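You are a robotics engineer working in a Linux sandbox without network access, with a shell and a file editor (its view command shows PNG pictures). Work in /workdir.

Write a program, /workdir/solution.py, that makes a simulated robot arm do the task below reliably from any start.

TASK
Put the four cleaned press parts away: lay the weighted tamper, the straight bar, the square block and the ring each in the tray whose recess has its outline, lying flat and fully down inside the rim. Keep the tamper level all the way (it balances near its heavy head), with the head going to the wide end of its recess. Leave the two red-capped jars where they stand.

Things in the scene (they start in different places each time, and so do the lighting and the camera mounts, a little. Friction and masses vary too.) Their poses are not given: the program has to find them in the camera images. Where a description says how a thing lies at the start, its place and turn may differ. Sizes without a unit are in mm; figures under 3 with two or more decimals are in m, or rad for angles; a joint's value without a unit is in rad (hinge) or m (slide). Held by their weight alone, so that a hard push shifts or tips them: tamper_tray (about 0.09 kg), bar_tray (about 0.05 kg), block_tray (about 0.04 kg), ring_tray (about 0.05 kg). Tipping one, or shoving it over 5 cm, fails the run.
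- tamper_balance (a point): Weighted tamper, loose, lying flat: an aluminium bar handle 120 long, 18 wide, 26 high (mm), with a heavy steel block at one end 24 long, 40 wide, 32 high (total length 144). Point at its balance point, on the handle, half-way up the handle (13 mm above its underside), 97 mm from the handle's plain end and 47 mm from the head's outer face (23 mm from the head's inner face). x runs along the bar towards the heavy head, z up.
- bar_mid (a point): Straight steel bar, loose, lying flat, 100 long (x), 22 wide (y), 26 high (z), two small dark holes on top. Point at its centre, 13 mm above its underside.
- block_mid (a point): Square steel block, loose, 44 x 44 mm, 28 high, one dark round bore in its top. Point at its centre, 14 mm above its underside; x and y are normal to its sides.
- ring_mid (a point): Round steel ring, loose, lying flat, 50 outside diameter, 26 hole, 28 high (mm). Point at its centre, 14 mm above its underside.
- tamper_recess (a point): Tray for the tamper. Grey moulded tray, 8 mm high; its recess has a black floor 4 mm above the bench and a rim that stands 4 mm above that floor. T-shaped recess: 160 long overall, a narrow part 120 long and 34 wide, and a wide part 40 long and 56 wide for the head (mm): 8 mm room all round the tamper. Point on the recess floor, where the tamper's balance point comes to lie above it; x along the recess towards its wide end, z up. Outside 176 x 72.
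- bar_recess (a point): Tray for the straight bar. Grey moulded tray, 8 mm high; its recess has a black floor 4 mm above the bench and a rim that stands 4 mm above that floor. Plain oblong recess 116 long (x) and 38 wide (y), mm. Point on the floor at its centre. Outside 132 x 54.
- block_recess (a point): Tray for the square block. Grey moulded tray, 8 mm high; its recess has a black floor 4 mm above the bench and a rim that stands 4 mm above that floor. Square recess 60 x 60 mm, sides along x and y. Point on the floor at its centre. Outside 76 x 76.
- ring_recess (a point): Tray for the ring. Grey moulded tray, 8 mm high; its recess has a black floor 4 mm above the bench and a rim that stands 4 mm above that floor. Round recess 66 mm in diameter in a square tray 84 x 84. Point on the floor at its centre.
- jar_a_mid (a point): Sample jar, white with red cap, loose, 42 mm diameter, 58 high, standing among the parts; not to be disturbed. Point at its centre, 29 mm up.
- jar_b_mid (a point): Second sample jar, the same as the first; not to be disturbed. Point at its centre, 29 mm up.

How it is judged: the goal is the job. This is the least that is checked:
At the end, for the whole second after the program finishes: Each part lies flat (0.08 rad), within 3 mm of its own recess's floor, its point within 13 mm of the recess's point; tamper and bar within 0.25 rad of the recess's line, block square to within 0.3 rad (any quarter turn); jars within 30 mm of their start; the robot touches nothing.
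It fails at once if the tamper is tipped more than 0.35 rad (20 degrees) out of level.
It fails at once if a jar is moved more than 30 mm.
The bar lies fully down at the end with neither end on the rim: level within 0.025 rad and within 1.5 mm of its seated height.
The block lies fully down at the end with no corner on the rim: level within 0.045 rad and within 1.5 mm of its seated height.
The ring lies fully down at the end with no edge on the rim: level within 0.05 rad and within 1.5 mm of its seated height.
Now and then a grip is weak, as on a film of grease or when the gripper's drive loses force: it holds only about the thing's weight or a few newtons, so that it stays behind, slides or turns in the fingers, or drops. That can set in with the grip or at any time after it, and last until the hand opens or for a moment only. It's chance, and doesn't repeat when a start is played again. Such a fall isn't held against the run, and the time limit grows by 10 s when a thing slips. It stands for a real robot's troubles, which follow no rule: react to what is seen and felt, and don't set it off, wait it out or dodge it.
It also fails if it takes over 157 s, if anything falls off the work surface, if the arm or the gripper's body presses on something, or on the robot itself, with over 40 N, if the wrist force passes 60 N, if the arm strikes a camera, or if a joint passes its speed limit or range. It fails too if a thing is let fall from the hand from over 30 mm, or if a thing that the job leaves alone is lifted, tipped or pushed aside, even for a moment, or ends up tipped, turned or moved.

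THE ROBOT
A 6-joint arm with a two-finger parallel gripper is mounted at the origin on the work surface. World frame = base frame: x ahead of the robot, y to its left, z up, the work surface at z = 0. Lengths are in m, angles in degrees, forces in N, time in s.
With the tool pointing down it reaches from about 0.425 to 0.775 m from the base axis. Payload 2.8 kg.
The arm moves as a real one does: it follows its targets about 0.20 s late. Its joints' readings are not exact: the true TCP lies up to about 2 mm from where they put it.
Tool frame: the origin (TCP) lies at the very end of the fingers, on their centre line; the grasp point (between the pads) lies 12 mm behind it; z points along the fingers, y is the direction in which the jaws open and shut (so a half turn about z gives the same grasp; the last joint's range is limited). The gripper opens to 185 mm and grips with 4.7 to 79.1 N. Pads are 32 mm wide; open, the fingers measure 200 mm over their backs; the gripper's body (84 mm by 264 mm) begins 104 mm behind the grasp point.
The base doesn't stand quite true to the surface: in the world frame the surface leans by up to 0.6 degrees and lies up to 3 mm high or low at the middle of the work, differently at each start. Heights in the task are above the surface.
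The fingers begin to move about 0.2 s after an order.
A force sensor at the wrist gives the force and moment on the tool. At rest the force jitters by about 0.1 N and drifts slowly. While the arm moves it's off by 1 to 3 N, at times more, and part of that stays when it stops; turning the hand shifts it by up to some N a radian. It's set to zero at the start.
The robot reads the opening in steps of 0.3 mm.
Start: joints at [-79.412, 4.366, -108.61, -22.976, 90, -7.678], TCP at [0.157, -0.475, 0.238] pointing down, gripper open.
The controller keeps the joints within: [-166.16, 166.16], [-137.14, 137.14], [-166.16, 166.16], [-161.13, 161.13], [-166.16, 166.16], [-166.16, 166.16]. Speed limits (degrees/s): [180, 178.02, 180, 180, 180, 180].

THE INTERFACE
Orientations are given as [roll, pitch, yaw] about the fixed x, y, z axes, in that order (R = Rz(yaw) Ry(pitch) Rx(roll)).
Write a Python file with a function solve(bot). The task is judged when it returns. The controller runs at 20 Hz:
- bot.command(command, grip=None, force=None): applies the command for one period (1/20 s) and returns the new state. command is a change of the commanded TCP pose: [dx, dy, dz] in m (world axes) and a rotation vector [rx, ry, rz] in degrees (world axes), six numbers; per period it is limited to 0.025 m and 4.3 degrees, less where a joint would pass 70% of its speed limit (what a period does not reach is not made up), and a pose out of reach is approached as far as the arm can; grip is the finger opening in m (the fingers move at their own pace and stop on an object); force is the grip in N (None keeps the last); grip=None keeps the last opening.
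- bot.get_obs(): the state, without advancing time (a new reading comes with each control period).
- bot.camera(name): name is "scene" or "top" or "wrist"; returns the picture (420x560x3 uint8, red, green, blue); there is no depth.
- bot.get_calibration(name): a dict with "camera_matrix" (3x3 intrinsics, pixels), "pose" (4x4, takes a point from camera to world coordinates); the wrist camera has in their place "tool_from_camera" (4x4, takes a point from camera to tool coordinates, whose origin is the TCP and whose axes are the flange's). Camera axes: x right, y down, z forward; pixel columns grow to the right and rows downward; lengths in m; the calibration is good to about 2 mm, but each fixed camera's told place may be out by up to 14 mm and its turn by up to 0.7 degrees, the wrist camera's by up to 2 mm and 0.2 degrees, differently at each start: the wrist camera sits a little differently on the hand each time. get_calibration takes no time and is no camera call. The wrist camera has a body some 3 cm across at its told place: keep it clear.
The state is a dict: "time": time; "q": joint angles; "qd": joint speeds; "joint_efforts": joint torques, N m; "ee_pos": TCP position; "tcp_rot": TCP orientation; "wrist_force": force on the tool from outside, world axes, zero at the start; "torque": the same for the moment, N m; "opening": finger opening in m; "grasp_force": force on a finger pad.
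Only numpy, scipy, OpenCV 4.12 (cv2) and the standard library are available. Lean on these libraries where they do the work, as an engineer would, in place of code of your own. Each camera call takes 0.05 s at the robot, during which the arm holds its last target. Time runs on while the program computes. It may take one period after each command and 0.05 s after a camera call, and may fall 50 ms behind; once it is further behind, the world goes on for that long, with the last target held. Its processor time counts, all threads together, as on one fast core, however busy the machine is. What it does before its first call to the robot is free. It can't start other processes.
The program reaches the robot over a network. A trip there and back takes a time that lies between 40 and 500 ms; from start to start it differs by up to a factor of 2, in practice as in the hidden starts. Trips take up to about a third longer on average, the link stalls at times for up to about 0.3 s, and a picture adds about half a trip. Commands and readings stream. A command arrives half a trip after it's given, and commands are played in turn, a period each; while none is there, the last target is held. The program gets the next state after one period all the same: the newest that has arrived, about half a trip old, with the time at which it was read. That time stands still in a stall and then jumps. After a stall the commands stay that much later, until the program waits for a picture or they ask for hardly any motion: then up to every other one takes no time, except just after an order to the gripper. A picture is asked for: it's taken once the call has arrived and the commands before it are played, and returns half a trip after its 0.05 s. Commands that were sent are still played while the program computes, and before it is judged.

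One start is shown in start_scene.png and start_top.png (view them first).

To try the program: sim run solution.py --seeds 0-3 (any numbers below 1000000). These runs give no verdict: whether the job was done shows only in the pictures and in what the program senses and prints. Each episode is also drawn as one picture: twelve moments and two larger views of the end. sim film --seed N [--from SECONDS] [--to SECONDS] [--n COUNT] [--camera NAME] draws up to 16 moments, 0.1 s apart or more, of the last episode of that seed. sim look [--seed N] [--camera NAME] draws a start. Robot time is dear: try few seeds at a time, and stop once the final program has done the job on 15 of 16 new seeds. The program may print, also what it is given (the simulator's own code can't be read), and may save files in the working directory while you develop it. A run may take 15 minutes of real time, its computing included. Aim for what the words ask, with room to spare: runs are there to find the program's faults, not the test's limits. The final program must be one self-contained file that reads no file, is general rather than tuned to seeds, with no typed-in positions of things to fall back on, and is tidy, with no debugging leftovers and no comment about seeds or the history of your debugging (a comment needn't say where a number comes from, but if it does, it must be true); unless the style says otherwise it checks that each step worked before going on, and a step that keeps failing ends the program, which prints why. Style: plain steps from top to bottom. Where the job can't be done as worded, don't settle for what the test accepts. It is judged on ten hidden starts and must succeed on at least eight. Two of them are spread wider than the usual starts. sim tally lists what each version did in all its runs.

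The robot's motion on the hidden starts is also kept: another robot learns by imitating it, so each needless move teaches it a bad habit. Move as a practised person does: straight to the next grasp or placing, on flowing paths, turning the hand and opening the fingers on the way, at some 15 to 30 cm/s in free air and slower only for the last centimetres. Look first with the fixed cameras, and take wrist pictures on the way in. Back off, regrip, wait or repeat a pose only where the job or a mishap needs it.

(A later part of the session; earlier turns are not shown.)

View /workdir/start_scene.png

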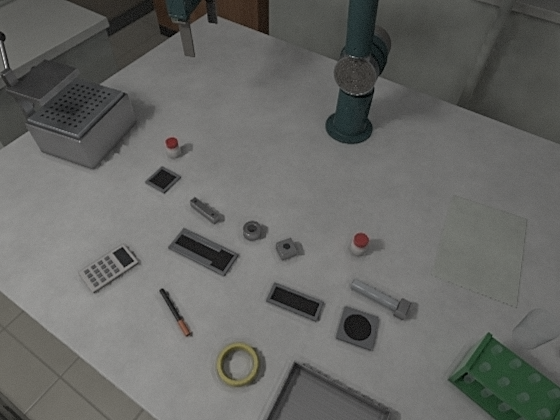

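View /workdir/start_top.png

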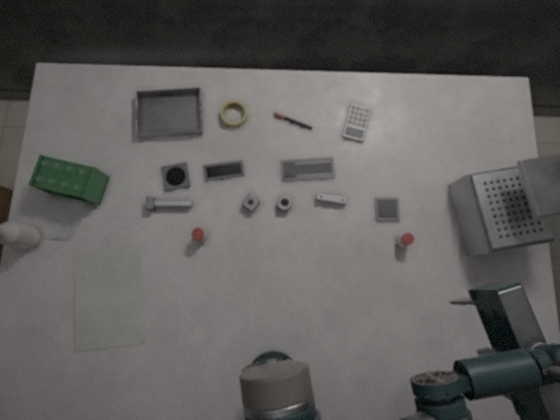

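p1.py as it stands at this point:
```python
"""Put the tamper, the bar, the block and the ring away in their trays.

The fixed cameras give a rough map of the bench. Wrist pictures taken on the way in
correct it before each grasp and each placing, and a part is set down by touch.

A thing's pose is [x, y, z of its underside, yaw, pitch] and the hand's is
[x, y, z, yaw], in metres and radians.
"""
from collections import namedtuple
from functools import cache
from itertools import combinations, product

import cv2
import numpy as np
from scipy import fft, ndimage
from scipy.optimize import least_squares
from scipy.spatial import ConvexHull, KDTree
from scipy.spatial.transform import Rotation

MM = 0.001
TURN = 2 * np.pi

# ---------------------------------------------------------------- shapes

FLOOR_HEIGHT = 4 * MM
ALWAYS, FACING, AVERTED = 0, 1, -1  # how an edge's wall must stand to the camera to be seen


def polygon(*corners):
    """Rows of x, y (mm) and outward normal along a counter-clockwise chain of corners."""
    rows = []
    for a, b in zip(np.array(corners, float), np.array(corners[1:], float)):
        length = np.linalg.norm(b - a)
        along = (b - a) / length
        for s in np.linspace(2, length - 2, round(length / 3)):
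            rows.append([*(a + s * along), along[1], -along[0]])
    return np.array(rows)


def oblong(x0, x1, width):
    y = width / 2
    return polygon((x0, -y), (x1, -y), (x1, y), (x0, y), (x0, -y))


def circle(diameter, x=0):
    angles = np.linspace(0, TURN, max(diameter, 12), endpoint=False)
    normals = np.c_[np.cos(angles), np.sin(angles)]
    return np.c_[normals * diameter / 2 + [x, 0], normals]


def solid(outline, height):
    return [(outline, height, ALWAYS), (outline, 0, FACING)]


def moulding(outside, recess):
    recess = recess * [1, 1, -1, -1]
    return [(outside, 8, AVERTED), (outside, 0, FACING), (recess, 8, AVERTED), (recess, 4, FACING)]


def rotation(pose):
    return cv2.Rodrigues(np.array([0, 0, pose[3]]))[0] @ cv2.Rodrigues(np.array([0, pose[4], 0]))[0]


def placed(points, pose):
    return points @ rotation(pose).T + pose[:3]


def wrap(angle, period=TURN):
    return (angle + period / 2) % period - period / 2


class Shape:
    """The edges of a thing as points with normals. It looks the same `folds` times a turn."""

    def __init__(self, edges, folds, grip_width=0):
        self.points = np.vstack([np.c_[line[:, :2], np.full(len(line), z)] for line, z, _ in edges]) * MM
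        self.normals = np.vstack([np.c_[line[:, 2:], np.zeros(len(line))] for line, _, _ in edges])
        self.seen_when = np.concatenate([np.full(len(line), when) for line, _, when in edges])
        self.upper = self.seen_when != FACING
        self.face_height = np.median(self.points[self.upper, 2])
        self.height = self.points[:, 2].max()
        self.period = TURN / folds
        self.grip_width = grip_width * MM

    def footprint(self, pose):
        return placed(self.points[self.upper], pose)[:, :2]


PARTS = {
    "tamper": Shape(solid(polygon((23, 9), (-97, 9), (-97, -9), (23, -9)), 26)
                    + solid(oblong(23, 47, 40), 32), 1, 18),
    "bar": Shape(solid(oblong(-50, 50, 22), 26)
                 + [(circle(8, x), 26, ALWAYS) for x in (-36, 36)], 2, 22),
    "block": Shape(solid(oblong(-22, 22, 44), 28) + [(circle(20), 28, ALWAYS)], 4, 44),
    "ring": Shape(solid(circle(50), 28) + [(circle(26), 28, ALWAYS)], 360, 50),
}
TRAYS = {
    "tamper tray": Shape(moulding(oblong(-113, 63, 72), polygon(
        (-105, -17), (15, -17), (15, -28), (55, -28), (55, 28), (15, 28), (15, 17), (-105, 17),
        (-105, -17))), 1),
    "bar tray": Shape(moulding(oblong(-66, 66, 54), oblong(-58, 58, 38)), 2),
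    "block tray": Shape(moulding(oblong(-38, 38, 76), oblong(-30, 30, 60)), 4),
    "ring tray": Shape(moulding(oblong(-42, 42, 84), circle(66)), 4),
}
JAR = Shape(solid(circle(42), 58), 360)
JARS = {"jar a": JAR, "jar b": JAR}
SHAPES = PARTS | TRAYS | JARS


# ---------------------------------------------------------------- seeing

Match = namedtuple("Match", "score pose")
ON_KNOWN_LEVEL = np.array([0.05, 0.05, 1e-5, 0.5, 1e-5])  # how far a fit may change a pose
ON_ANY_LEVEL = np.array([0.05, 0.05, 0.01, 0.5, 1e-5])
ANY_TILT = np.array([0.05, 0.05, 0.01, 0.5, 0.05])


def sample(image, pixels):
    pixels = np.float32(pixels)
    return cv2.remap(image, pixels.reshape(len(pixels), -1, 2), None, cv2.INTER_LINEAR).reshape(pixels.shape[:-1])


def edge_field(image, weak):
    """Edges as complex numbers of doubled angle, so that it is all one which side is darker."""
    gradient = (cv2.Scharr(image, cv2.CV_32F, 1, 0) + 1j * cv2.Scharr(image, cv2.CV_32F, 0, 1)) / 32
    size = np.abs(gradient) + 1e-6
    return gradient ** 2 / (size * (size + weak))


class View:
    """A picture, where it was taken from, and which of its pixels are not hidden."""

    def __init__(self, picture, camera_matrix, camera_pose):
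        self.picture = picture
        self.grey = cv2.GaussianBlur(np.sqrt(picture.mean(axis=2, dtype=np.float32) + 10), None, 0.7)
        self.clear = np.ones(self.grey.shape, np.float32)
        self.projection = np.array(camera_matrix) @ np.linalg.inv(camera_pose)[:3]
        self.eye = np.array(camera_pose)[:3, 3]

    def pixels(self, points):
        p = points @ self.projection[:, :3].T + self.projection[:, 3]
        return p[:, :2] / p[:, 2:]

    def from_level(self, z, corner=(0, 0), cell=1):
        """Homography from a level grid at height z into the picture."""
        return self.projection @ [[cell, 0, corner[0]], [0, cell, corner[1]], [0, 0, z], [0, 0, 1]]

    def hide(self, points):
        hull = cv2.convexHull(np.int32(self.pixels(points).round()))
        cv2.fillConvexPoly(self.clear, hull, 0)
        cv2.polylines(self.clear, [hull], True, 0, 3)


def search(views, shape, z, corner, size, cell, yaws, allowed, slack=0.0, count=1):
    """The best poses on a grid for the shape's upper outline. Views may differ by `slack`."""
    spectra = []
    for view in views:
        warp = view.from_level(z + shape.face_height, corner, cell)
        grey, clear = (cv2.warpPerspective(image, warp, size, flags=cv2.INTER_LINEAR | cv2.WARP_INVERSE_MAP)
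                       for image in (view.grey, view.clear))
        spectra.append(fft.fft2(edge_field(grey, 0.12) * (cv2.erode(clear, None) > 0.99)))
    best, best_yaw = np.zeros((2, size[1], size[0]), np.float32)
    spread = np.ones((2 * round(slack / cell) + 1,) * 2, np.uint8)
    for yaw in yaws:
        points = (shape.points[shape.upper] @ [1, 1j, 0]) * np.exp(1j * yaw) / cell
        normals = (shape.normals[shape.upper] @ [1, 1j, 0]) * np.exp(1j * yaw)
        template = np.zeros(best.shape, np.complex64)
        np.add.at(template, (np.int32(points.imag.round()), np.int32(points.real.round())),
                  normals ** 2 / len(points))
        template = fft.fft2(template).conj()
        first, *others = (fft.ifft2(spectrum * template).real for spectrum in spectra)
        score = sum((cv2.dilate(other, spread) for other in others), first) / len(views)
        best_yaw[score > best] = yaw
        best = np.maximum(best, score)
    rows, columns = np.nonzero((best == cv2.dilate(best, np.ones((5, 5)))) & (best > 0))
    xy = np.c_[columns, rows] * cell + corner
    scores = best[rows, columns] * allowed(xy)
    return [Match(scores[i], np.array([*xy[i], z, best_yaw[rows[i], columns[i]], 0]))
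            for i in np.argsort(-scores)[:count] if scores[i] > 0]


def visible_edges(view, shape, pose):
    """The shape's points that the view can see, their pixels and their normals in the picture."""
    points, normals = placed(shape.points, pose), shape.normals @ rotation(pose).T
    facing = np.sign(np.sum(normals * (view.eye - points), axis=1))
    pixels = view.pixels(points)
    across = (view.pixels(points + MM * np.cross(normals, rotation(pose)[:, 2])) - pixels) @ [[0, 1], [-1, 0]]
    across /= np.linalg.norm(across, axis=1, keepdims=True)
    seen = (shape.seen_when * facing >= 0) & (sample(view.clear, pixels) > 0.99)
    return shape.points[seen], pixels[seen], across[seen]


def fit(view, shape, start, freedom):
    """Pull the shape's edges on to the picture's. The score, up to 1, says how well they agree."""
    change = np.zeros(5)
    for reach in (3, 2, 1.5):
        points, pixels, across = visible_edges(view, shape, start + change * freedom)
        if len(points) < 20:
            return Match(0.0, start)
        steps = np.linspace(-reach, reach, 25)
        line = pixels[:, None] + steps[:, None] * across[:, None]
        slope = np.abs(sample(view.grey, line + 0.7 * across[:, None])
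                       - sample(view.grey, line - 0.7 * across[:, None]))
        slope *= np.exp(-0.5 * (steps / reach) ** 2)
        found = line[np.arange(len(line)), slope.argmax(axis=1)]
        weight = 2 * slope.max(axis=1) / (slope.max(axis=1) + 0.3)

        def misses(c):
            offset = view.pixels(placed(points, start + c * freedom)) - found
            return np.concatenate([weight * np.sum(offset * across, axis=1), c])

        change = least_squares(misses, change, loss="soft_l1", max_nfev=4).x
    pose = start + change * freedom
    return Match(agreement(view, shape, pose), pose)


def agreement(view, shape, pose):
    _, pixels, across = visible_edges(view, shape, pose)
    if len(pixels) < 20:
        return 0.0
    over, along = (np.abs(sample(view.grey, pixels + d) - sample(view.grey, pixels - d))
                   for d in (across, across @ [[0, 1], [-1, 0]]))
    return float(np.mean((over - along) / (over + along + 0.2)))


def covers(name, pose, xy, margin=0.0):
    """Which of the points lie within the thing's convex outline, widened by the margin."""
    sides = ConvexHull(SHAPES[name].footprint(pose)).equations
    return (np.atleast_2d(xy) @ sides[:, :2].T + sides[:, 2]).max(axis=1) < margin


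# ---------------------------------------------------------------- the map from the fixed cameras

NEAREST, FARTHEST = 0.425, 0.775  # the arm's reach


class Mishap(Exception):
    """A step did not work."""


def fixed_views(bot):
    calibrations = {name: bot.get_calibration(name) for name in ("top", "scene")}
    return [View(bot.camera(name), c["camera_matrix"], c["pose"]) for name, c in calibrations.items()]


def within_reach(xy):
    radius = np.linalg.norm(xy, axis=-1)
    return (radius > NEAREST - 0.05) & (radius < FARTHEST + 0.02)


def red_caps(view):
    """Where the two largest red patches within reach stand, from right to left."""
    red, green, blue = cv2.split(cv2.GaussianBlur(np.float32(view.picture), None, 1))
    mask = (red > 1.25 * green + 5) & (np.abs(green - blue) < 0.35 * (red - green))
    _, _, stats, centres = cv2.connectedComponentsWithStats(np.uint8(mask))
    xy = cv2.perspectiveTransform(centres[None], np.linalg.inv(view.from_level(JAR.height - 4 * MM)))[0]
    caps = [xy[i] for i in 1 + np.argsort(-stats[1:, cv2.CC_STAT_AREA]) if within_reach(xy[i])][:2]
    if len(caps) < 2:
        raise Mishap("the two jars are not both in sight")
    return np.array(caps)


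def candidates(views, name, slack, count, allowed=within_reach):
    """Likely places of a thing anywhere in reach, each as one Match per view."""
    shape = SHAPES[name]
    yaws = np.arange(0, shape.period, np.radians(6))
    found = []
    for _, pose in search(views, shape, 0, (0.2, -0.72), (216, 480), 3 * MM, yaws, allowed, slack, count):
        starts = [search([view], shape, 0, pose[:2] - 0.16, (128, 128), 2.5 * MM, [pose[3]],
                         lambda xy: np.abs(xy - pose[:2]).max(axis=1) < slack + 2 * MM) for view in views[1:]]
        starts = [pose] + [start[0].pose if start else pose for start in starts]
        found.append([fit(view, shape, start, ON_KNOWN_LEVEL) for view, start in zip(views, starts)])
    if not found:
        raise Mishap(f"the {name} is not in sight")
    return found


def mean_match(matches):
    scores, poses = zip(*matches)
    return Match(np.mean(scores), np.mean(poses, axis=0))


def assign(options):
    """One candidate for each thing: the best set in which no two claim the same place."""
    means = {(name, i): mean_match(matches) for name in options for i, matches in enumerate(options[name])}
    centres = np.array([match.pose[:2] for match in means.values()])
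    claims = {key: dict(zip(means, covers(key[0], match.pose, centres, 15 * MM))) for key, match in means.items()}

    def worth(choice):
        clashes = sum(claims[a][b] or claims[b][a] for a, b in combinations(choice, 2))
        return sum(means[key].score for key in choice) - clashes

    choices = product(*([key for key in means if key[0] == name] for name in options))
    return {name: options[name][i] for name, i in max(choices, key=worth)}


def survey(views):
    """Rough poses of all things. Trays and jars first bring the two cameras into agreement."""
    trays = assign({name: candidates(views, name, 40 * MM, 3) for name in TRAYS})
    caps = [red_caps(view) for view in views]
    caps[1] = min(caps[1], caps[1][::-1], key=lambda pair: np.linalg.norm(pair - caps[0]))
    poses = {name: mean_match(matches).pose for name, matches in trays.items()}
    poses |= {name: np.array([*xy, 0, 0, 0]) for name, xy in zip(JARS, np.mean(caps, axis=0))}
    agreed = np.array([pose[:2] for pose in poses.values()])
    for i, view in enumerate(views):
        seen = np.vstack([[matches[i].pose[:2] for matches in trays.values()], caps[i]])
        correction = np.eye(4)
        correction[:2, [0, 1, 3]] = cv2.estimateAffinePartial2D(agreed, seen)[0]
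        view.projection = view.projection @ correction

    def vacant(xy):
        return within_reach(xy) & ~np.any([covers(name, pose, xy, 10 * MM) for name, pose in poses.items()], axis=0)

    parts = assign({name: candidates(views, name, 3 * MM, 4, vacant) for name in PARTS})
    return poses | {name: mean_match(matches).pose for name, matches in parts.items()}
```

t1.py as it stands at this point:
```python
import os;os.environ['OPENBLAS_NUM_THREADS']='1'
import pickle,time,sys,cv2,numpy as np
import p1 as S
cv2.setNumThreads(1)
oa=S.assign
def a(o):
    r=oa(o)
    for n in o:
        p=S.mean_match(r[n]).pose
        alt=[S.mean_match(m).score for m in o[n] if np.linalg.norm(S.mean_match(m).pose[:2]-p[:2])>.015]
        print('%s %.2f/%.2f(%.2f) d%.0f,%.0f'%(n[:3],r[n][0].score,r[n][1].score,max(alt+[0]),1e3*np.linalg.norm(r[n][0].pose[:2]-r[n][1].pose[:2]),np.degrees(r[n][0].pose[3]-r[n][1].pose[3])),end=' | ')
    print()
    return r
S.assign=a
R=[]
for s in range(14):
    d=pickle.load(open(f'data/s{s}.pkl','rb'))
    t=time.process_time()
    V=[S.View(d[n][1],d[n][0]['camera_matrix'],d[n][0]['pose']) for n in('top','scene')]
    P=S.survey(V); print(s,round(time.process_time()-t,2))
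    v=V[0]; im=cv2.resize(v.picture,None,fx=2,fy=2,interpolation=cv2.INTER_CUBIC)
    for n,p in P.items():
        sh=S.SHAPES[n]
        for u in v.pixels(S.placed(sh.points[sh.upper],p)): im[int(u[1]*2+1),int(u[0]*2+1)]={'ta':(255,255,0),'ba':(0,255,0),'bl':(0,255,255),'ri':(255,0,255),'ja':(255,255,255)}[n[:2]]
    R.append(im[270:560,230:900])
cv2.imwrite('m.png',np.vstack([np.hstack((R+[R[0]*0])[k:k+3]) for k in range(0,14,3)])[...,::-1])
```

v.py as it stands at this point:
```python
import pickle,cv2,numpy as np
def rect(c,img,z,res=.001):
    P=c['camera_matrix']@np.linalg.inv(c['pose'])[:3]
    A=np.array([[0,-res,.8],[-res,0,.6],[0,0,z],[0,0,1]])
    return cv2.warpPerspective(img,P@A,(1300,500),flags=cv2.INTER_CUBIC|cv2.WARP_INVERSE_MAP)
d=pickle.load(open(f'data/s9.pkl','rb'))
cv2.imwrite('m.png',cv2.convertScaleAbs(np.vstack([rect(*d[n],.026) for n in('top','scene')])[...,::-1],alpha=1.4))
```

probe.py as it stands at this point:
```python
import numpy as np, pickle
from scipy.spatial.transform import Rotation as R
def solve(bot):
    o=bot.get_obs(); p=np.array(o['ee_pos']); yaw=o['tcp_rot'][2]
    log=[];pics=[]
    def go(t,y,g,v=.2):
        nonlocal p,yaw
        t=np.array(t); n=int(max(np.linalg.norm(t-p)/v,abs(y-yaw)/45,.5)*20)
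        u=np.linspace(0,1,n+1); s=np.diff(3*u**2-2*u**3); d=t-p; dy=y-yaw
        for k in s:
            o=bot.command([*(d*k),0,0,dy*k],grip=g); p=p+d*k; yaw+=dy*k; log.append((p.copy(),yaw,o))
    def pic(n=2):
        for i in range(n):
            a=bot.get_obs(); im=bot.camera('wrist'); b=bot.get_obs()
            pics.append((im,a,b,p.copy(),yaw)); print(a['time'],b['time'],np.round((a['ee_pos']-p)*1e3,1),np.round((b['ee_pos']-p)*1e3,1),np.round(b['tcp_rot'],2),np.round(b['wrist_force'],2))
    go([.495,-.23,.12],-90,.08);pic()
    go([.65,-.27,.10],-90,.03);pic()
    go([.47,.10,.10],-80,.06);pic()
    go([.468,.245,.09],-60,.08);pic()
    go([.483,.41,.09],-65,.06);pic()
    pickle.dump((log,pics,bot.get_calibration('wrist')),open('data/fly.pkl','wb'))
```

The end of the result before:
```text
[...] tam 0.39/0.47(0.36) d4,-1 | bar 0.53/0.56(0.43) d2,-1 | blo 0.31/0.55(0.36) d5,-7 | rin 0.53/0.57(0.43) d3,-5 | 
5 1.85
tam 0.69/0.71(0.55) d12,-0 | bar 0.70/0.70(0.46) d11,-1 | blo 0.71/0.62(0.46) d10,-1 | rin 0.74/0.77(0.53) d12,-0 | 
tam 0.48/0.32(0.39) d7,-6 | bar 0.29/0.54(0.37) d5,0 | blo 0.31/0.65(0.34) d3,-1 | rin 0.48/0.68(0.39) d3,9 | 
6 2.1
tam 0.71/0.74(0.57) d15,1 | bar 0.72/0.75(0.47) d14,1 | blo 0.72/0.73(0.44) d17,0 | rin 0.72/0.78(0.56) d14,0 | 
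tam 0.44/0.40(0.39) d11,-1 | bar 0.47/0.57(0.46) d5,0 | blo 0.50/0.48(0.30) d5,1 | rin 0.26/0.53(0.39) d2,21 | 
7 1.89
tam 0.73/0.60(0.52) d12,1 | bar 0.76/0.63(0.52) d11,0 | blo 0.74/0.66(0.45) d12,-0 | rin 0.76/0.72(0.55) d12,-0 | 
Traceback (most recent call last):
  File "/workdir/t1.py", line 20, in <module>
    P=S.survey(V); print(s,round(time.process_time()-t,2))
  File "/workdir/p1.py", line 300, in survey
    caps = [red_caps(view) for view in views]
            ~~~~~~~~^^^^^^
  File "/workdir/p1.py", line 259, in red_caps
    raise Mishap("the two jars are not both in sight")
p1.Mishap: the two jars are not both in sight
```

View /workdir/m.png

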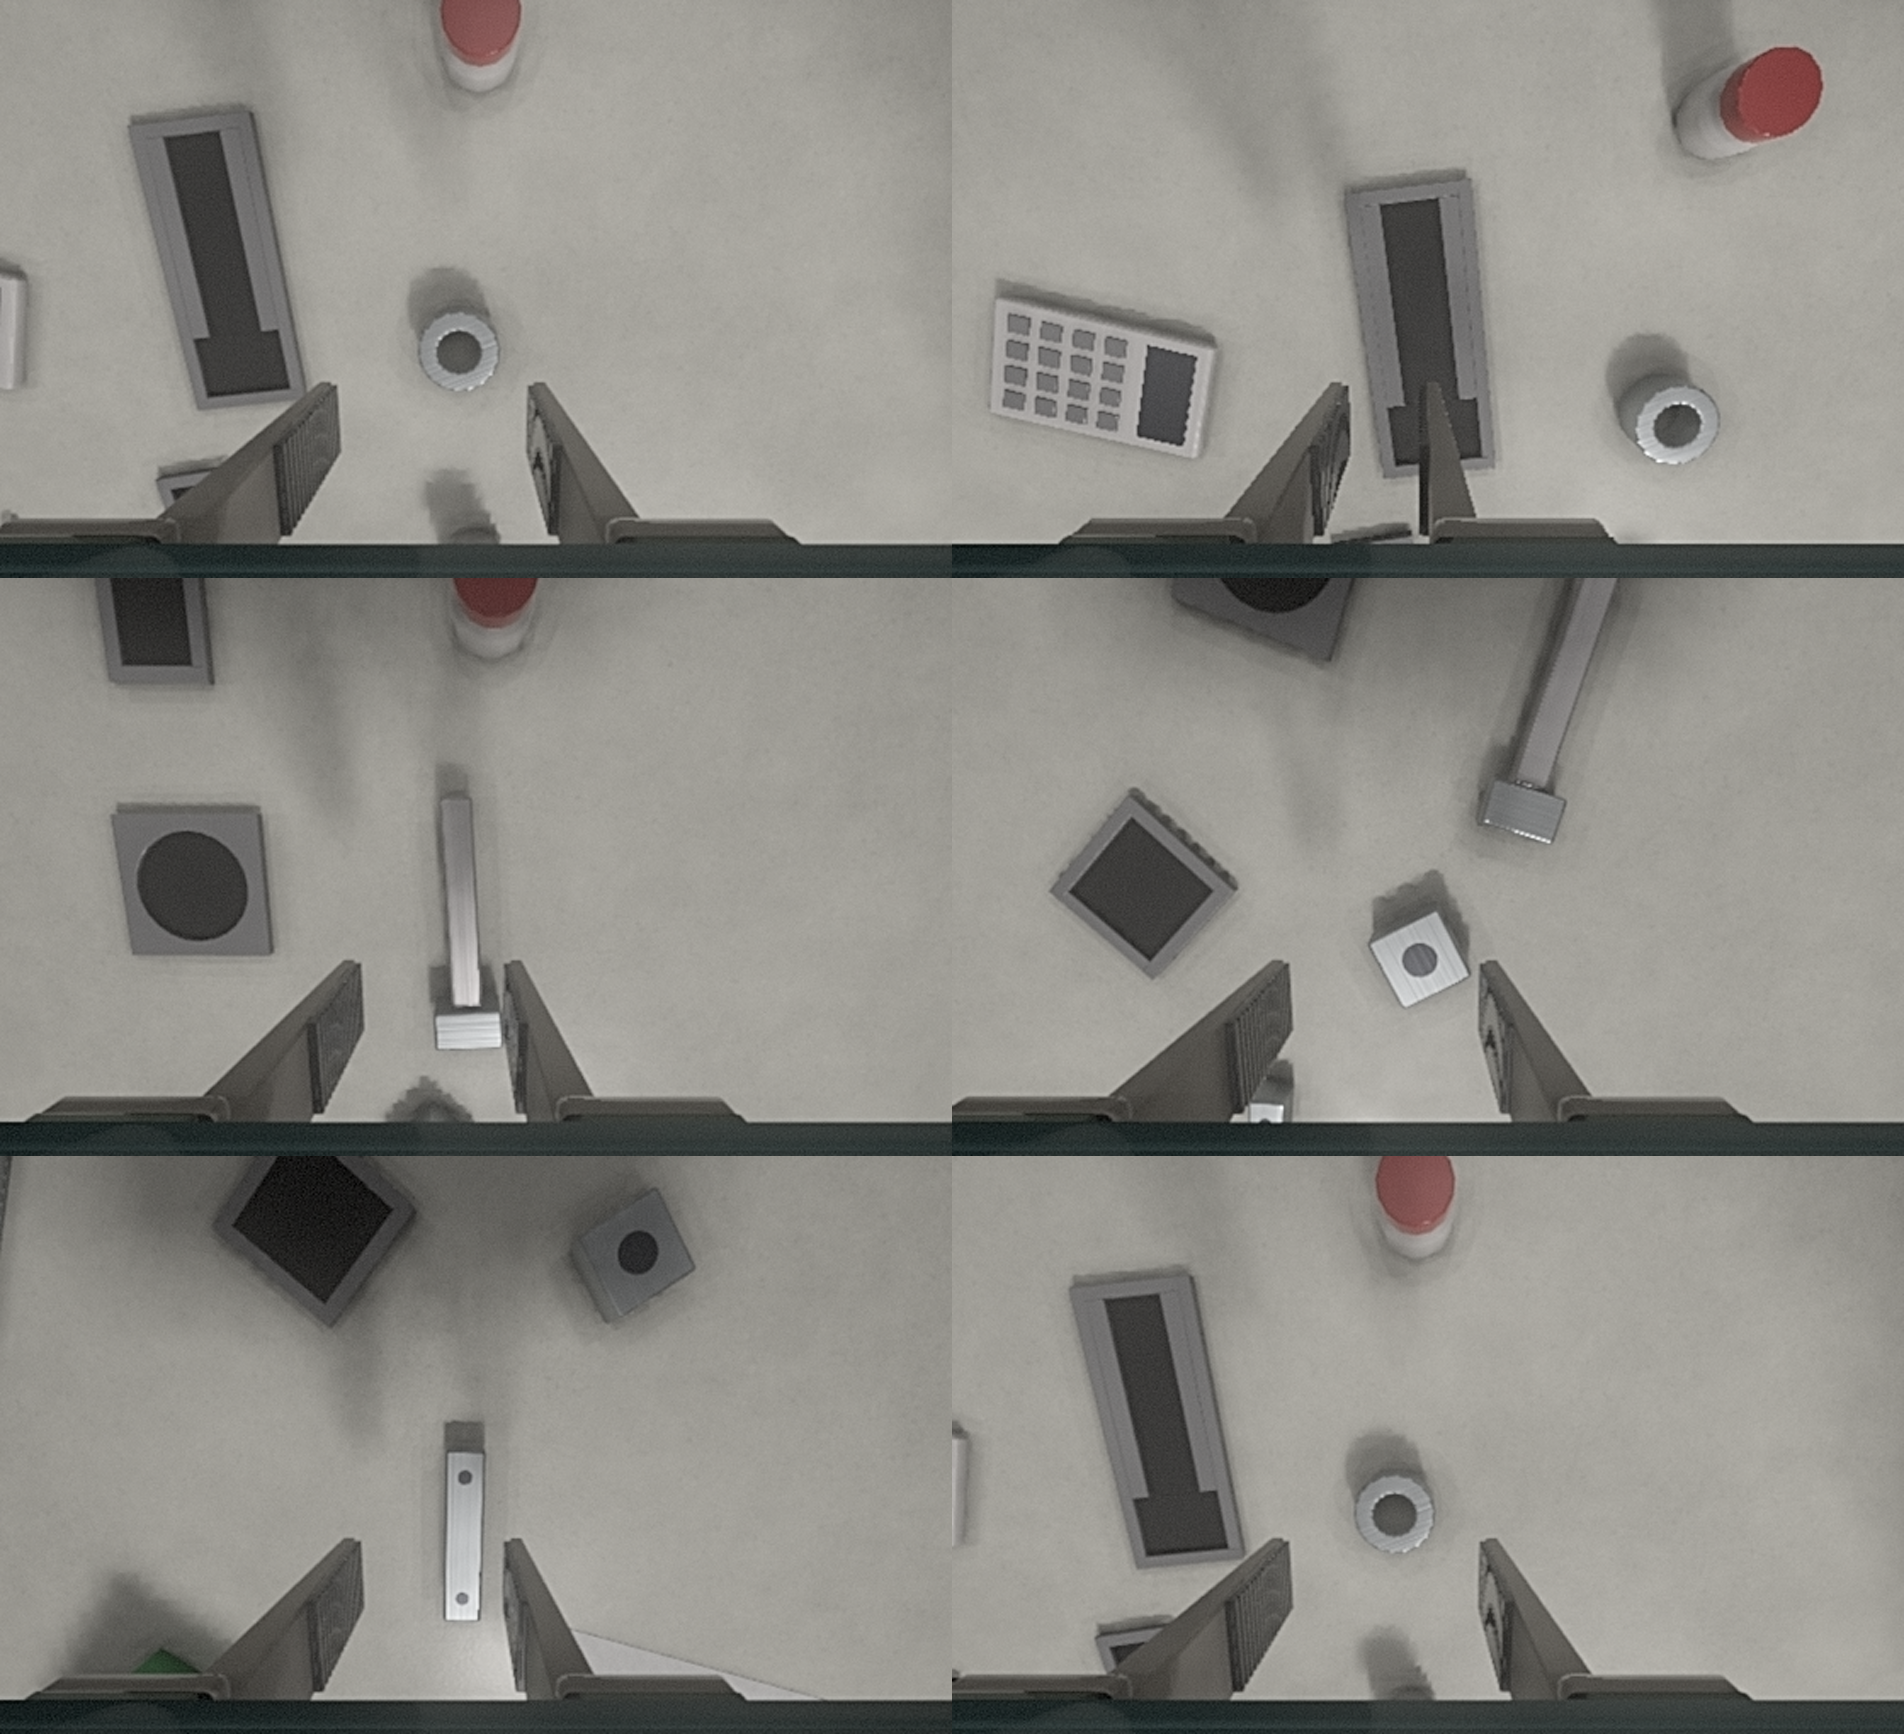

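```bash
cd /workdir; python3 - <<'E'
s=open('p1.py').read()
a=s.index('def red_caps'); b=s.index('def candidates')
s=s[:a]+'''def red_caps(views):
    """Where the two reddest cap-sized patches within reach stand."""
    redness = sum(view.from_above(np.float32(view.picture @ [1, -1.5, 0.5]), BENCH, JAR.height - 3 * MM)
                  for view in views) / len(views)
    redness = cv2.GaussianBlur(redness - np.median(redness), None, 12 * MM / BENCH.cell)
    caps = [xy for value, xy, _ in peaks(redness, BENCH, within_reach, 2) if value > 12]
    if len(caps) < 2:
        raise Mishap("the two jars are not both in sight")
    return caps


'''+s[b:]
a=s.index('    def from_level'); b=s.index('    def hide')
s=s[:a]+'''    def from_above(self, image, grid, z):
        """The image laid out on a level grid at height z."""
        to_world = [[grid.cell, 0, grid.corner[0]], [0, grid.cell, grid.corner[1]], [0, 0, z], [0, 0, 1]]
        return cv2.warpPerspective(image, self.projection @ to_world, grid.size,
                                   flags=cv2.INTER_LINEAR | cv2.WARP_INVERSE_MAP)

'''+s[b:]
a=s.index('def search'); b=s.index('def visible_edges')
s=s[:a]+'''def peaks(values, grid, allowed, count):
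    """The highest local maxima at allowed places, each as value, place and index."""
    rows, columns = np.nonzero((values == cv2.dilate(values, np.ones((5, 5)))) & (values > 0))
    xy = np.c_[columns, rows] * grid.cell + grid.corner
    heights = values[rows, columns] * allowed(xy)
    return [(heights[i], xy[i], (rows[i], columns[i])) for i in np.argsort(-heights)[:count] if heights[i] > 0]


def search(views, shape, grid, z, yaws, allowed, count):
    """The poses on the grid at which the shape's upper outline lies best on the views' edges."""
    z_face = z + shape.face_height
    spectrum = fft.fft2(sum(edge_field(view.from_above(view.grey, grid, z_face))
                            * (cv2.erode(view.from_above(view.clear, grid, z_face), None) > 0.99)
                            for view in views))
    best, best_yaw = np.zeros((2, *spectrum.shape), np.float32)
    for yaw in yaws:
        points = (shape.points[shape.upper] @ [1, 1j, 0]) * np.exp(1j * yaw) / grid.cell
        normals = (shape.normals[shape.upper] @ [1, 1j, 0]) * np.exp(1j * yaw)
        template = np.zeros(spectrum.shape, np.complex64)
        np.add.at(template, (-np.int32(points.imag.round()), -np.int32(points.real.round())), normals ** -2)
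        score = fft.ifft2(spectrum * fft.fft2(template, overwrite_x=True), overwrite_x=True).real
        best_yaw[score > best] = yaw
        best = np.maximum(best, score)
    return [np.array([*xy, z, best_yaw[index], 0]) for _, xy, index in peaks(best, grid, allowed, count)]


'''+s[b:]
s=s.replace('def edge_field(image, weak)','def edge_field(image)').replace('size + weak','size + 0.12')
s=s.replace('''Match = namedtuple("Match", "score pose")
''','''Match = namedtuple("Match", "score pose")
Grid = namedtuple("Grid", "corner size cell")
''')
s=s.replace('''    return cv2.Rodrigues(np.array([0, 0, pose[3]]))[0] @ cv2.Rodrigues(np.array([0, pose[4], 0]))[0]
''','''    (cy, cp), (sy, sp) = np.cos(pose[3:]), np.sin(pose[3:])
    return np.array([[cy * cp, -sy, cy * sp], [sy * cp, cy, sy * sp], [-sp, 0, cp]])
''')
s=s.replace('''        self.period = TURN''','''        self.radius = np.linalg.norm(self.points[:, :2], axis=1).max()
        self.period = TURN''')
s=s.replace('def covers(','''def find_near(view, shape, guess, distance, turn, freedom, count=1):
    """The best match within a distance and a turn of the guess."""
    cell = 2 * MM
    cells = fft.next_fast_len(round(2 * (distance + shape.radius) / cell) + 6)
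    grid = Grid(guess[:2] - cells // 2 * cell, (cells, cells), cell)
    step = 2 * cell / shape.radius
    steps = round(min(turn, shape.period / 2) / step)
    starts = search([view], shape, grid, guess[2], guess[3] + step * np.arange(-steps, steps + 1),
                    lambda xy: np.linalg.norm(xy - guess[:2], axis=1) < distance, count)
    return max((fit(view, shape, start, freedom) for start in starts or [guess]), key=lambda match: match.score)


def covers(''')
s=s.replace('''# the arm's reach
''','''# the arm's reach
BENCH = Grid((0.18, -0.72), (216, 480), 3 * MM)
''')
a=s.index('def candidates')
s=s[:a]+'''def find_all(views, names, allowed, count):
    """A match for each thing: the best set in which no two claim the same place."""
    options = {}
    for name in names:
        shape = SHAPES[name]
        yaws = np.arange(0, shape.period - 1e-6, np.radians(7.5))
        for i, start in enumerate(search(views, shape, BENCH, 0, yaws, allowed, count)):
            scores, poses = zip(*(fit(view, shape, start, ON_KNOWN_LEVEL) for view in views))
            options[name, i] = Match(np.mean(scores), np.mean(poses, axis=0))
    centres = np.array([match.pose[:2] for match in options.values()])
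    claims = {key: dict(zip(options, covers(key[0], match.pose, centres, 15 * MM)))
              for key, match in options.items()}

    def worth(choice):
        clashes = sum(claims[a][b] or claims[b][a] for a, b in combinations(choice, 2))
        return sum(options[key].score for key in choice) - clashes

    choice = max(product(*([key for key in options if key[0] == name] for name in names)), key=worth)
    for name, i in choice:
        if options[name, i].score < 0.2:
            raise Mishap(f"the {name} is not in sight")
    return {name: options[name, i].pose for name, i in choice}


def survey(views):
    """Rough poses of all things. The two cameras are first brought into agreement."""
    xy = np.indices(BENCH.size).T * BENCH.cell + BENCH.corner
    edges = [fft.fft2(edge_field(view.from_above(view.grey, BENCH, 6 * MM)) * within_reach(xy)) for view in views]
    overlap = fft.fftshift(fft.ifft2(edges[0] * edges[1].conj()).real)
    shifts = Grid(-np.array(BENCH.size) / 2 * BENCH.cell, BENCH.size, BENCH.cell)
    _, shift, _ = peaks(overlap, shifts, lambda d: np.linalg.norm(d, axis=1) < 80 * MM, 1)[0]
    for view, share in zip(views, (0.5, -0.5)):
        view.correct(np.c_[np.eye(2), share * shift])

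    poses = find_all(views, TRAYS, within_reach, 2)
    seen = np.array([[find_near(view, TRAYS[name], pose, 15 * MM, 0, ON_KNOWN_LEVEL).pose
                      for name, pose in poses.items()] for view in views])
    poses = dict(zip(poses, seen.mean(axis=0)))
    for view, own in zip(views, seen):
        view.correct(cv2.estimateAffinePartial2D(np.float32(seen.mean(axis=0)[:, :2]), np.float32(own[:, :2]))[0])
    poses |= {name: np.array([*cap, 0, 0, 0]) for name, cap in zip(JARS, red_caps(views))}
    return poses | find_all(views, PARTS, lambda xy: vacant(xy, poses), 4)
'''
s=s.replace('def red_caps','''def vacant(xy, poses):
    """Which of the points are in reach and on none of the things."""
    return within_reach(xy) & ~np.any([covers(name, pose, xy, 10 * MM) for name, pose in poses.items()], axis=0)


def red_caps''')
s=s.replace('    def hide(','''    def correct(self, affine):
        """Allow for a camera that sees the place xy at affine @ [x, y, 1]."""
        correction = np.eye(4)
        correction[:2, [0, 1, 3]] = affine
        self.projection = self.projection @ correction

    def hide(''')
open('p1.py','w').write(s)
t=open('t1.py').read()
t=t[:t.index('oa=S.assign')]+'''src=open('p1.py').read().replace("    for name, i in choice:\\n","    print(' | '.join('%s#%d %.2f(%.2f)'%(n[:3],i,options[n,i].score,max([0]+[m.score for k,m in options.items() if k[0]==n and np.linalg.norm(m.pose[:2]-options[n,i].pose[:2])>.015])) for n,i in choice),end=' || ')\\n    for name, i in choice:\\n")
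exec(src,S.__dict__)
'''+t[t.index('R=[]'):]
open('t1.py','w').write(t)
E
rm m.png; python3 t1.py
```

View /workdir/m.png

```text
tam#0 0.69(0.53) | bar#0 0.74(0.43) | blo#0 0.68(0.42) | rin#0 0.71(0.55) || tam#0 0.41(0.38) | bar#0 0.39(0.35) | blo#0 0.47(0.29) | rin#0 0.49(0.38) || 0 0.82
tam#0 0.73(0.60) | bar#0 0.74(0.42) | blo#0 0.73(0.51) | rin#0 0.77(0.55) || tam#1 0.41(0.36) | bar#0 0.50(0.37) | blo#0 0.52(0.29) | rin#0 0.54(0.43) || 1 0.76
tam#0 0.76(0.62) | bar#0 0.76(0.43) | blo#0 0.74(0.54) | rin#0 0.79(0.56) || tam#0 0.39(0.37) | bar#0 0.51(0.41) | blo#0 0.46(0.36) | rin#0 0.58(0.44) || 2 0.72
tam#0 0.74(0.60) | bar#0 0.75(0.46) | blo#0 0.72(0.46) | rin#0 0.76(0.57) || tam#0 0.43(0.32) | bar#0 0.45(0.47) | blo#0 0.58(0.39) | rin#0 0.52(0.44) || 3 0.71
tam#0 0.70(0.56) | bar#0 0.72(0.42) | blo#0 0.69(0.44) | rin#0 0.73(0.54) || tam#0 0.41(0.40) | bar#0 0.50(0.37) | blo#0 0.54(0.35) | rin#0 0.55(0.45) || 4 0.73
tam#0 0.74(0.59) | bar#0 0.74(0.43) | blo#0 0.73(0.46) | rin#0 0.77(0.58) || tam#0 0.43(0.37) | bar#0 0.54(0.43) | blo#0 0.43(0.35) | rin#0 0.56(0.40) || 5 0.72
tam#0 0.70(0.55) | bar#0 0.70(0.42) | blo#0 0.66(0.45) | rin#0 0.75(0.53) || tam#2 0.40(0.39) | bar#0 0.41(0.36) | blo#0 0.48(0.33) | rin#0 0.58(0.40) || 6 0.72
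tam#0 0.73(0.57) | bar#0 0.74(0.45) | blo#0 0.73(0.41) | rin#0 0.75(0.56) || tam#0 0.42(0.39) | bar#0 0.52(0.46) | blo#0 0.50(0.30) | rin#1 0.41(0.39) || 7 0.7
tam#0 0.67(0.52) | bar#0 0.70(0.51) | blo#0 0.70(0.42) | rin#0 0.74(0.55) || tam#0 0.45(0.35) | bar#0 0.43(0.25) | blo#0 0.52(0.33) | rin#0 0.54(0.44) || 8 0.71
tam#0 0.75(0.61) | bar#0 0.74(0.47) | blo#0 0.72(0.43) | rin#0 0.75(0.54) || tam#0 0.38(0.34) | bar#0 0.42(0.39) | blo#0 0.46(0.35) | rin#0 0.57(0.39) || 9 0.7
tam#0 0.67(0.52) | bar#0 0.71(0.43) | blo#0 0.70(0.45) | rin#0 0.69(0.53) || tam#0 0.40(0.27) | bar#0 0.46(0.39) | blo#0 0.53(0.31) | rin#1 0.47(0.43) || 10 0.7
tam#0 0.72(0.57) | bar#0 0.74(0.42) | blo#0 0.74(0.44) | rin#0 0.75(0.55) || tam#0 0.47(0.30) | bar#2 0.36(0.39) | blo#0 0.51(0.34) | rin#0 0.58(0.45) || 11 0.68
tam#0 0.74(0.59) | bar#0 0.74(0.47) | blo#0 0.71(0.47) | rin#0 0.74(0.55) || tam#0 0.38(0.33) | bar#1 0.45(0.35) | blo#0 0.47(0.31) | rin#0 0.47(0.39) || 12 0.7
tam#0 0.75(0.61) | bar#0 0.74(0.45) | blo#0 0.74(0.42) | rin#0 0.77(0.57) || tam#0 0.38(0.29) | bar#0 0.47(0.37) | blo#0 0.53(0.34) | rin#1 0.50(0.44) || 13 0.7
```

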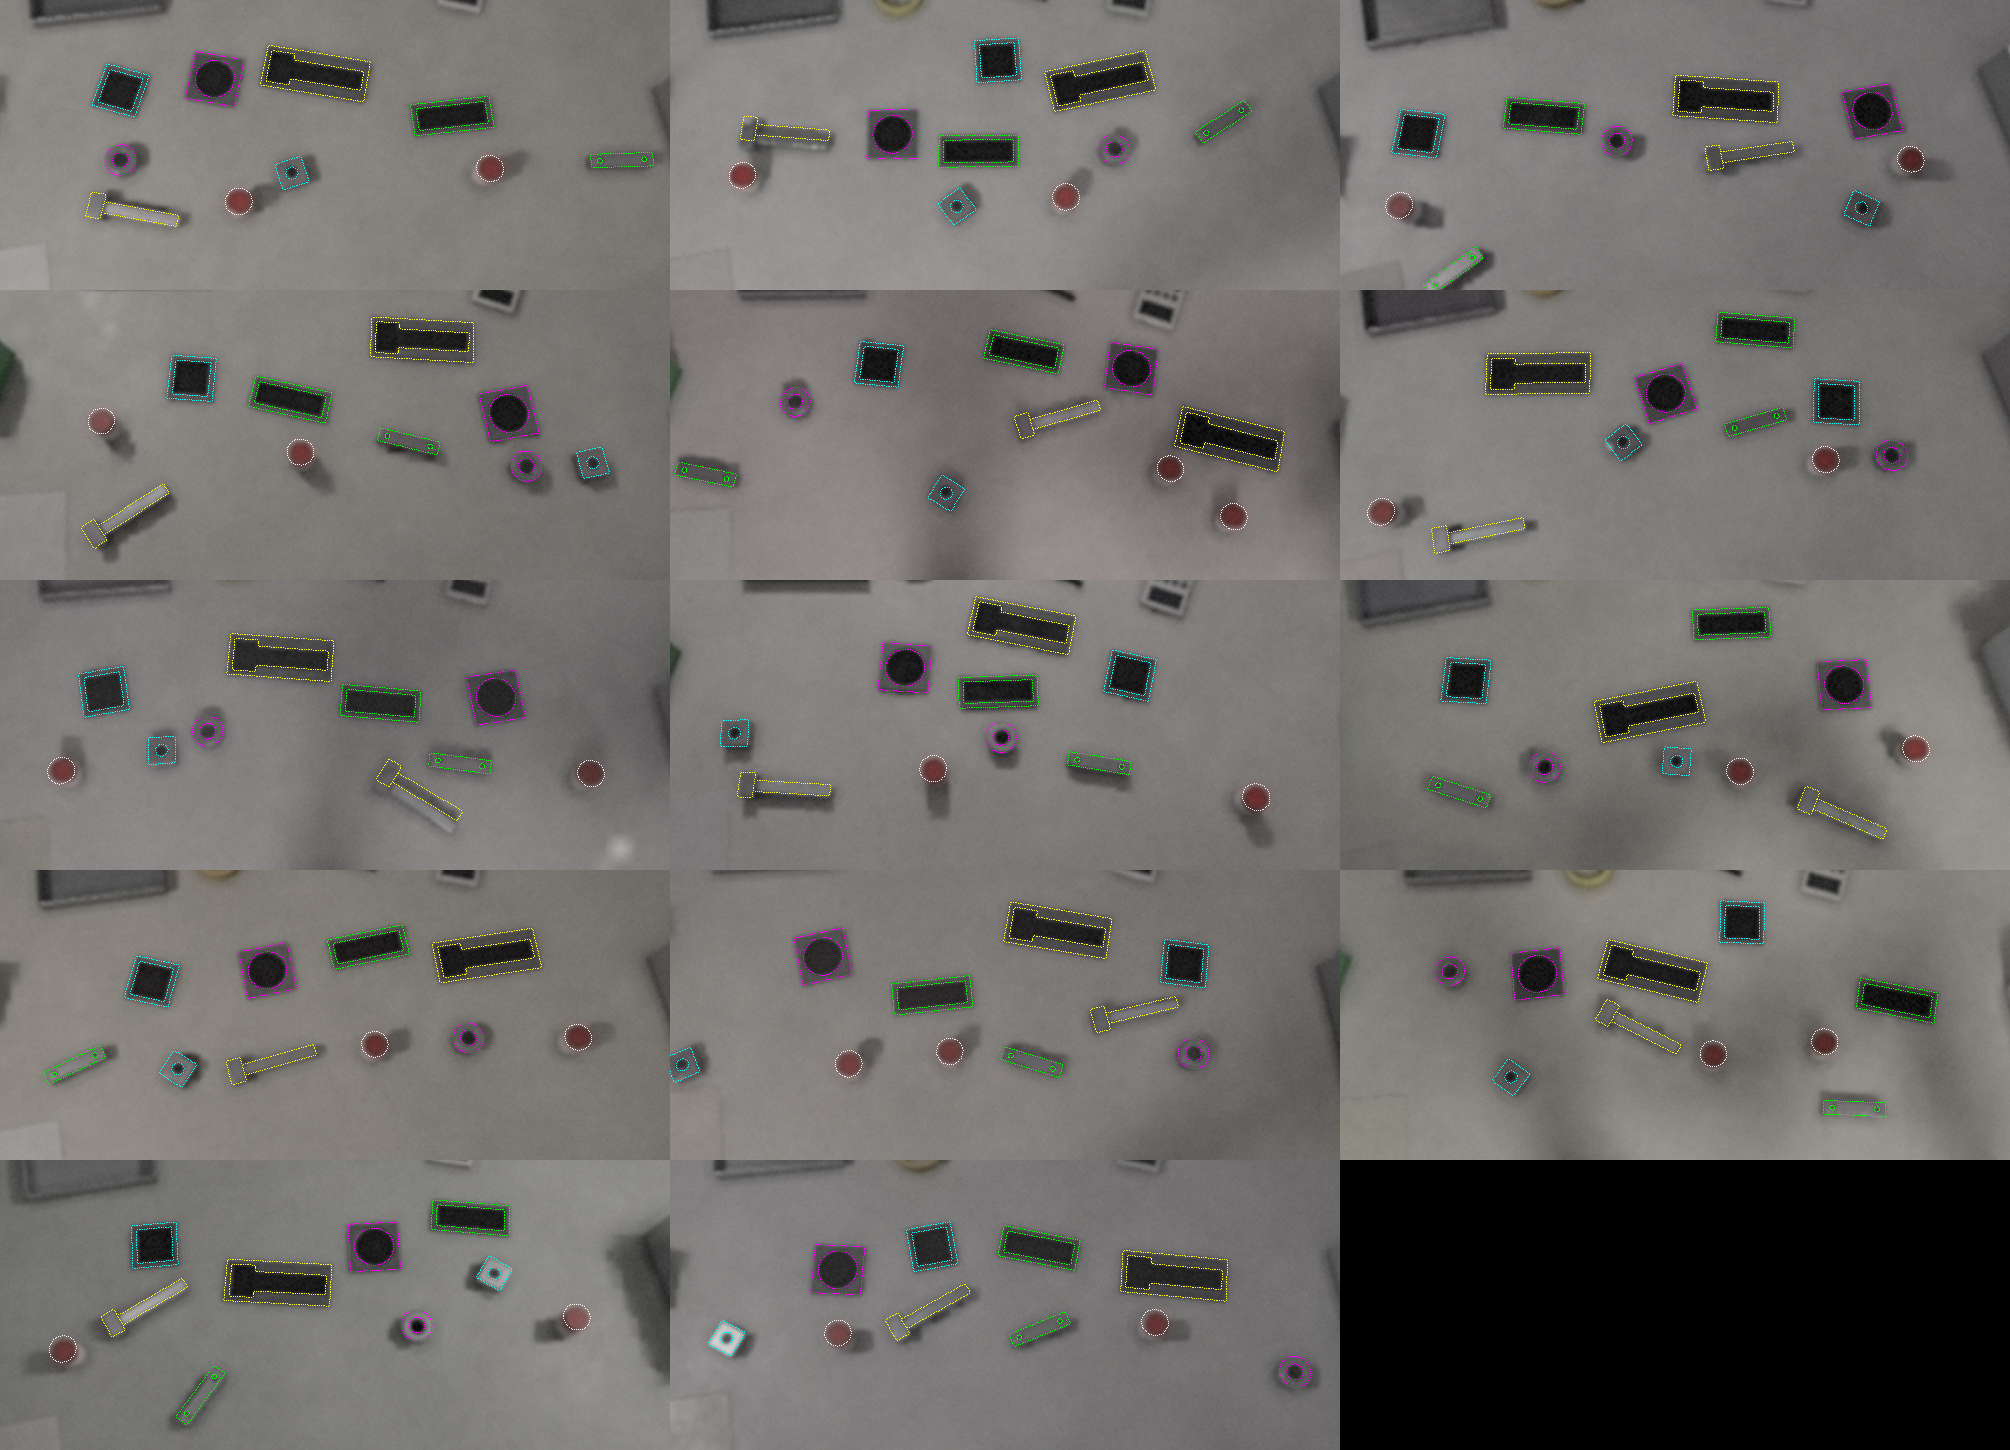

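```bash
cd /workdir; python3 - <<'E'
s=open('p1.py').read()
s=s.replace('''        self.upper = self''','''        # Edges in a rare direction, such as a bar's ends, tell more than the long sides.
        self.weights = 1 / np.sqrt(np.sum((self.normals @ self.normals.T) ** 2, axis=1))
        self.upper = self''')
s=s.replace('''-np.int32(points.real.round())), normals ** -2)''','''-np.int32(points.real.round())),
                  shape.weights[shape.upper] / normals ** 2)''')
s=s.replace('''"""The shape's points that the view can see, their''','''"""Which of the shape's points the view can see, their''')
s=s.replace("return shape.points[seen], pixels[seen]","return seen, pixels[seen]")
s=s.replace('''        points, pixels, across = visible_edges(view, shape, start + change * freedom)
''','''        seen, pixels, across = visible_edges(view, shape, start + change * freedom)
        points = shape.points[seen]
''')
s=s.replace("    _, pixels, across = visible","    seen, pixels, across = visible")
s=s.replace("float(np.mean((over - along) / (over + along + 0.2)))","np.average((over - along) / (over + along + 0.2), weights=shape.weights[seen])")
open('p1.py','w').write(s)
E
python3 t1.py | cut -d'|' -f6-
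cat > t2.py <<'E'
import pickle,time,cv2,numpy as np
from p1 import *
np.set_printoptions(precision=1,suppress=True)
d=pickle.load(open('data/s9.pkl','rb'))
P=survey([View(d[n][1],d[n][0]['camera_matrix'],d[n][0]['pose']) for n in('top','scene')])
log,pics,c=pickle.load(open('data/fly.pkl','rb'))
for im,a,b,p,y in pics[1::2]:
    T=np.eye(4);T[:3,:3]=Rotation.from_euler('xyz',b['tcp_rot'],degrees=True).as_matrix();T[:3,3]=b['ee_pos']
    v=View(im,c['camera_matrix'],T@c['tool_from_camera']); v.clear[298:]=0
    for s in(1,-1): v.hide(np.array(list(product((-.018,.018),(s*b['opening']/2,s*(b['opening']/2+.012)),(0,-.116))))@T[:3,:3].T+T[:3,3])
    print('--',p*1e3)
    for n in PARTS|TRAYS:
        if visible_edges(v,SHAPES[n],P[n])[0].mean()>.35:
            t=time.time();m=find_near(v,SHAPES[n],P[n],.035,.25,ON_ANY_LEVEL,2)
            print(n,round(m.score,2),m.pose[:3]*1e3,np.degrees(m.pose[3:4]),(m.pose-P[n])[:2]*1e3,round(time.time()-t,3))
t=np.array([o['time'] for p,y,o in log[:43]]);x=np.array([o['ee_pos'][0] for p,y,o in log[:43]])
E
python3 t2.py
```

```text
 tam#0 0.40(0.34) | bar#1 0.38(0.28) | blo#0 0.47(0.29) | rin#0 0.49(0.38) || 0 0.73
 tam#0 0.39(0.35) | bar#0 0.48(0.29) | blo#0 0.52(0.30) | rin#0 0.55(0.43) || 1 0.97
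 tam#1 0.36(0.34) | bar#0 0.46(0.35) | blo#0 0.46(0.36) | rin#0 0.58(0.44) || 2 0.71
 tam#0 0.44(0.33) | bar#0 0.44(0.39) | blo#0 0.58(0.39) | rin#0 0.52(0.44) || 3 0.7
 tam#0 0.40(0.37) | bar#0 0.49(0.32) | blo#0 0.54(0.35) | rin#0 0.55(0.45) || 4 0.69
 tam#0 0.41(0.33) | bar#0 0.51(0.35) | blo#0 0.43(0.35) | rin#0 0.56(0.40) || 5 0.7
 tam#2 0.38(0.38) | bar#0 0.39(0.28) | blo#0 0.48(0.33) | rin#0 0.58(0.40) || 6 0.7
 tam#0 0.40(0.35) | bar#0 0.50(0.34) | blo#0 0.49(0.30) | rin#1 0.41(0.39) || 7 0.88
 tam#0 0.43(0.34) | bar#0 0.40(0.31) | blo#0 0.52(0.33) | rin#0 0.54(0.44) || 8 1.02
 tam#0 0.38(0.22) | bar#0 0.39(0.34) | blo#0 0.46(0.35) | rin#0 0.57(0.39) || 9 1.13
 tam#0 0.39(0.28) | bar#0 0.43(0.30) | blo#0 0.53(0.31) | rin#1 0.47(0.43) || 10 1.15
 tam#0 0.45(0.24) | bar#0 0.34(0.31) | blo#0 0.51(0.34) | rin#0 0.58(0.45) || 11 1.15
 tam#0 0.35(0.30) | bar#0 0.45(0.28) | blo#0 0.47(0.31) | rin#0 0.47(0.39) || 12 0.78
 tam#0 0.35(0.25) | bar#0 0.44(0.33) | blo#0 0.54(0.34) | rin#1 0.50(0.44) || 13 0.84
-- [ 495. -230.  120.]
ring 0.48 [ 485.4 -234.9  -12.1] [-13.6] [-4.4 -6.9] 0.02
tamper tray 0.74 [ 628.8 -261.     2.7] [96.6] [-4.9 -9.1] 0.037
-- [ 650. -270.  100.]
ring 0.56 [ 483.4 -238.8    0. ] [-10.3] [ -6.4 -10.8] 0.018
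tamper tray 0.63 [ 629.1 -261.5    2.8] [96.5] [-4.7 -9.5] 0.035
-- [470. 100. 100.]
tamper 0.5 [452.  120.8 -28.6] [102.5] [-7.2  3. ] 0.03
ring tray 0.75 [621.4  91.4   1. ] [10.] [-5.  -6.7] 0.026
-- [468. 245.  90.]
tamper 0.5 [451.3 106.4 -21.4] [103.] [ -7.9 -11.4] 0.031
block 0.71 [450.7 243.6 -20.2] [56.7] [-8.8 -2.5] 0.021
block tray 0.65 [610.  287.6   1.5] [75.3] [-5.4 -6.4] 0.025
-- [483. 410.  90.]
bar 0.63 [467.2 410.8 -14.5] [113.5] [-6.6 -3.5] 0.022
block 0.55 [452.5 237.1  -5.1] [57.5] [-6.9 -9. ] 0.021
block tray 0.62 [610.1 288.2   4.3] [74.8] [-5.4 -5.8] 0.03
```

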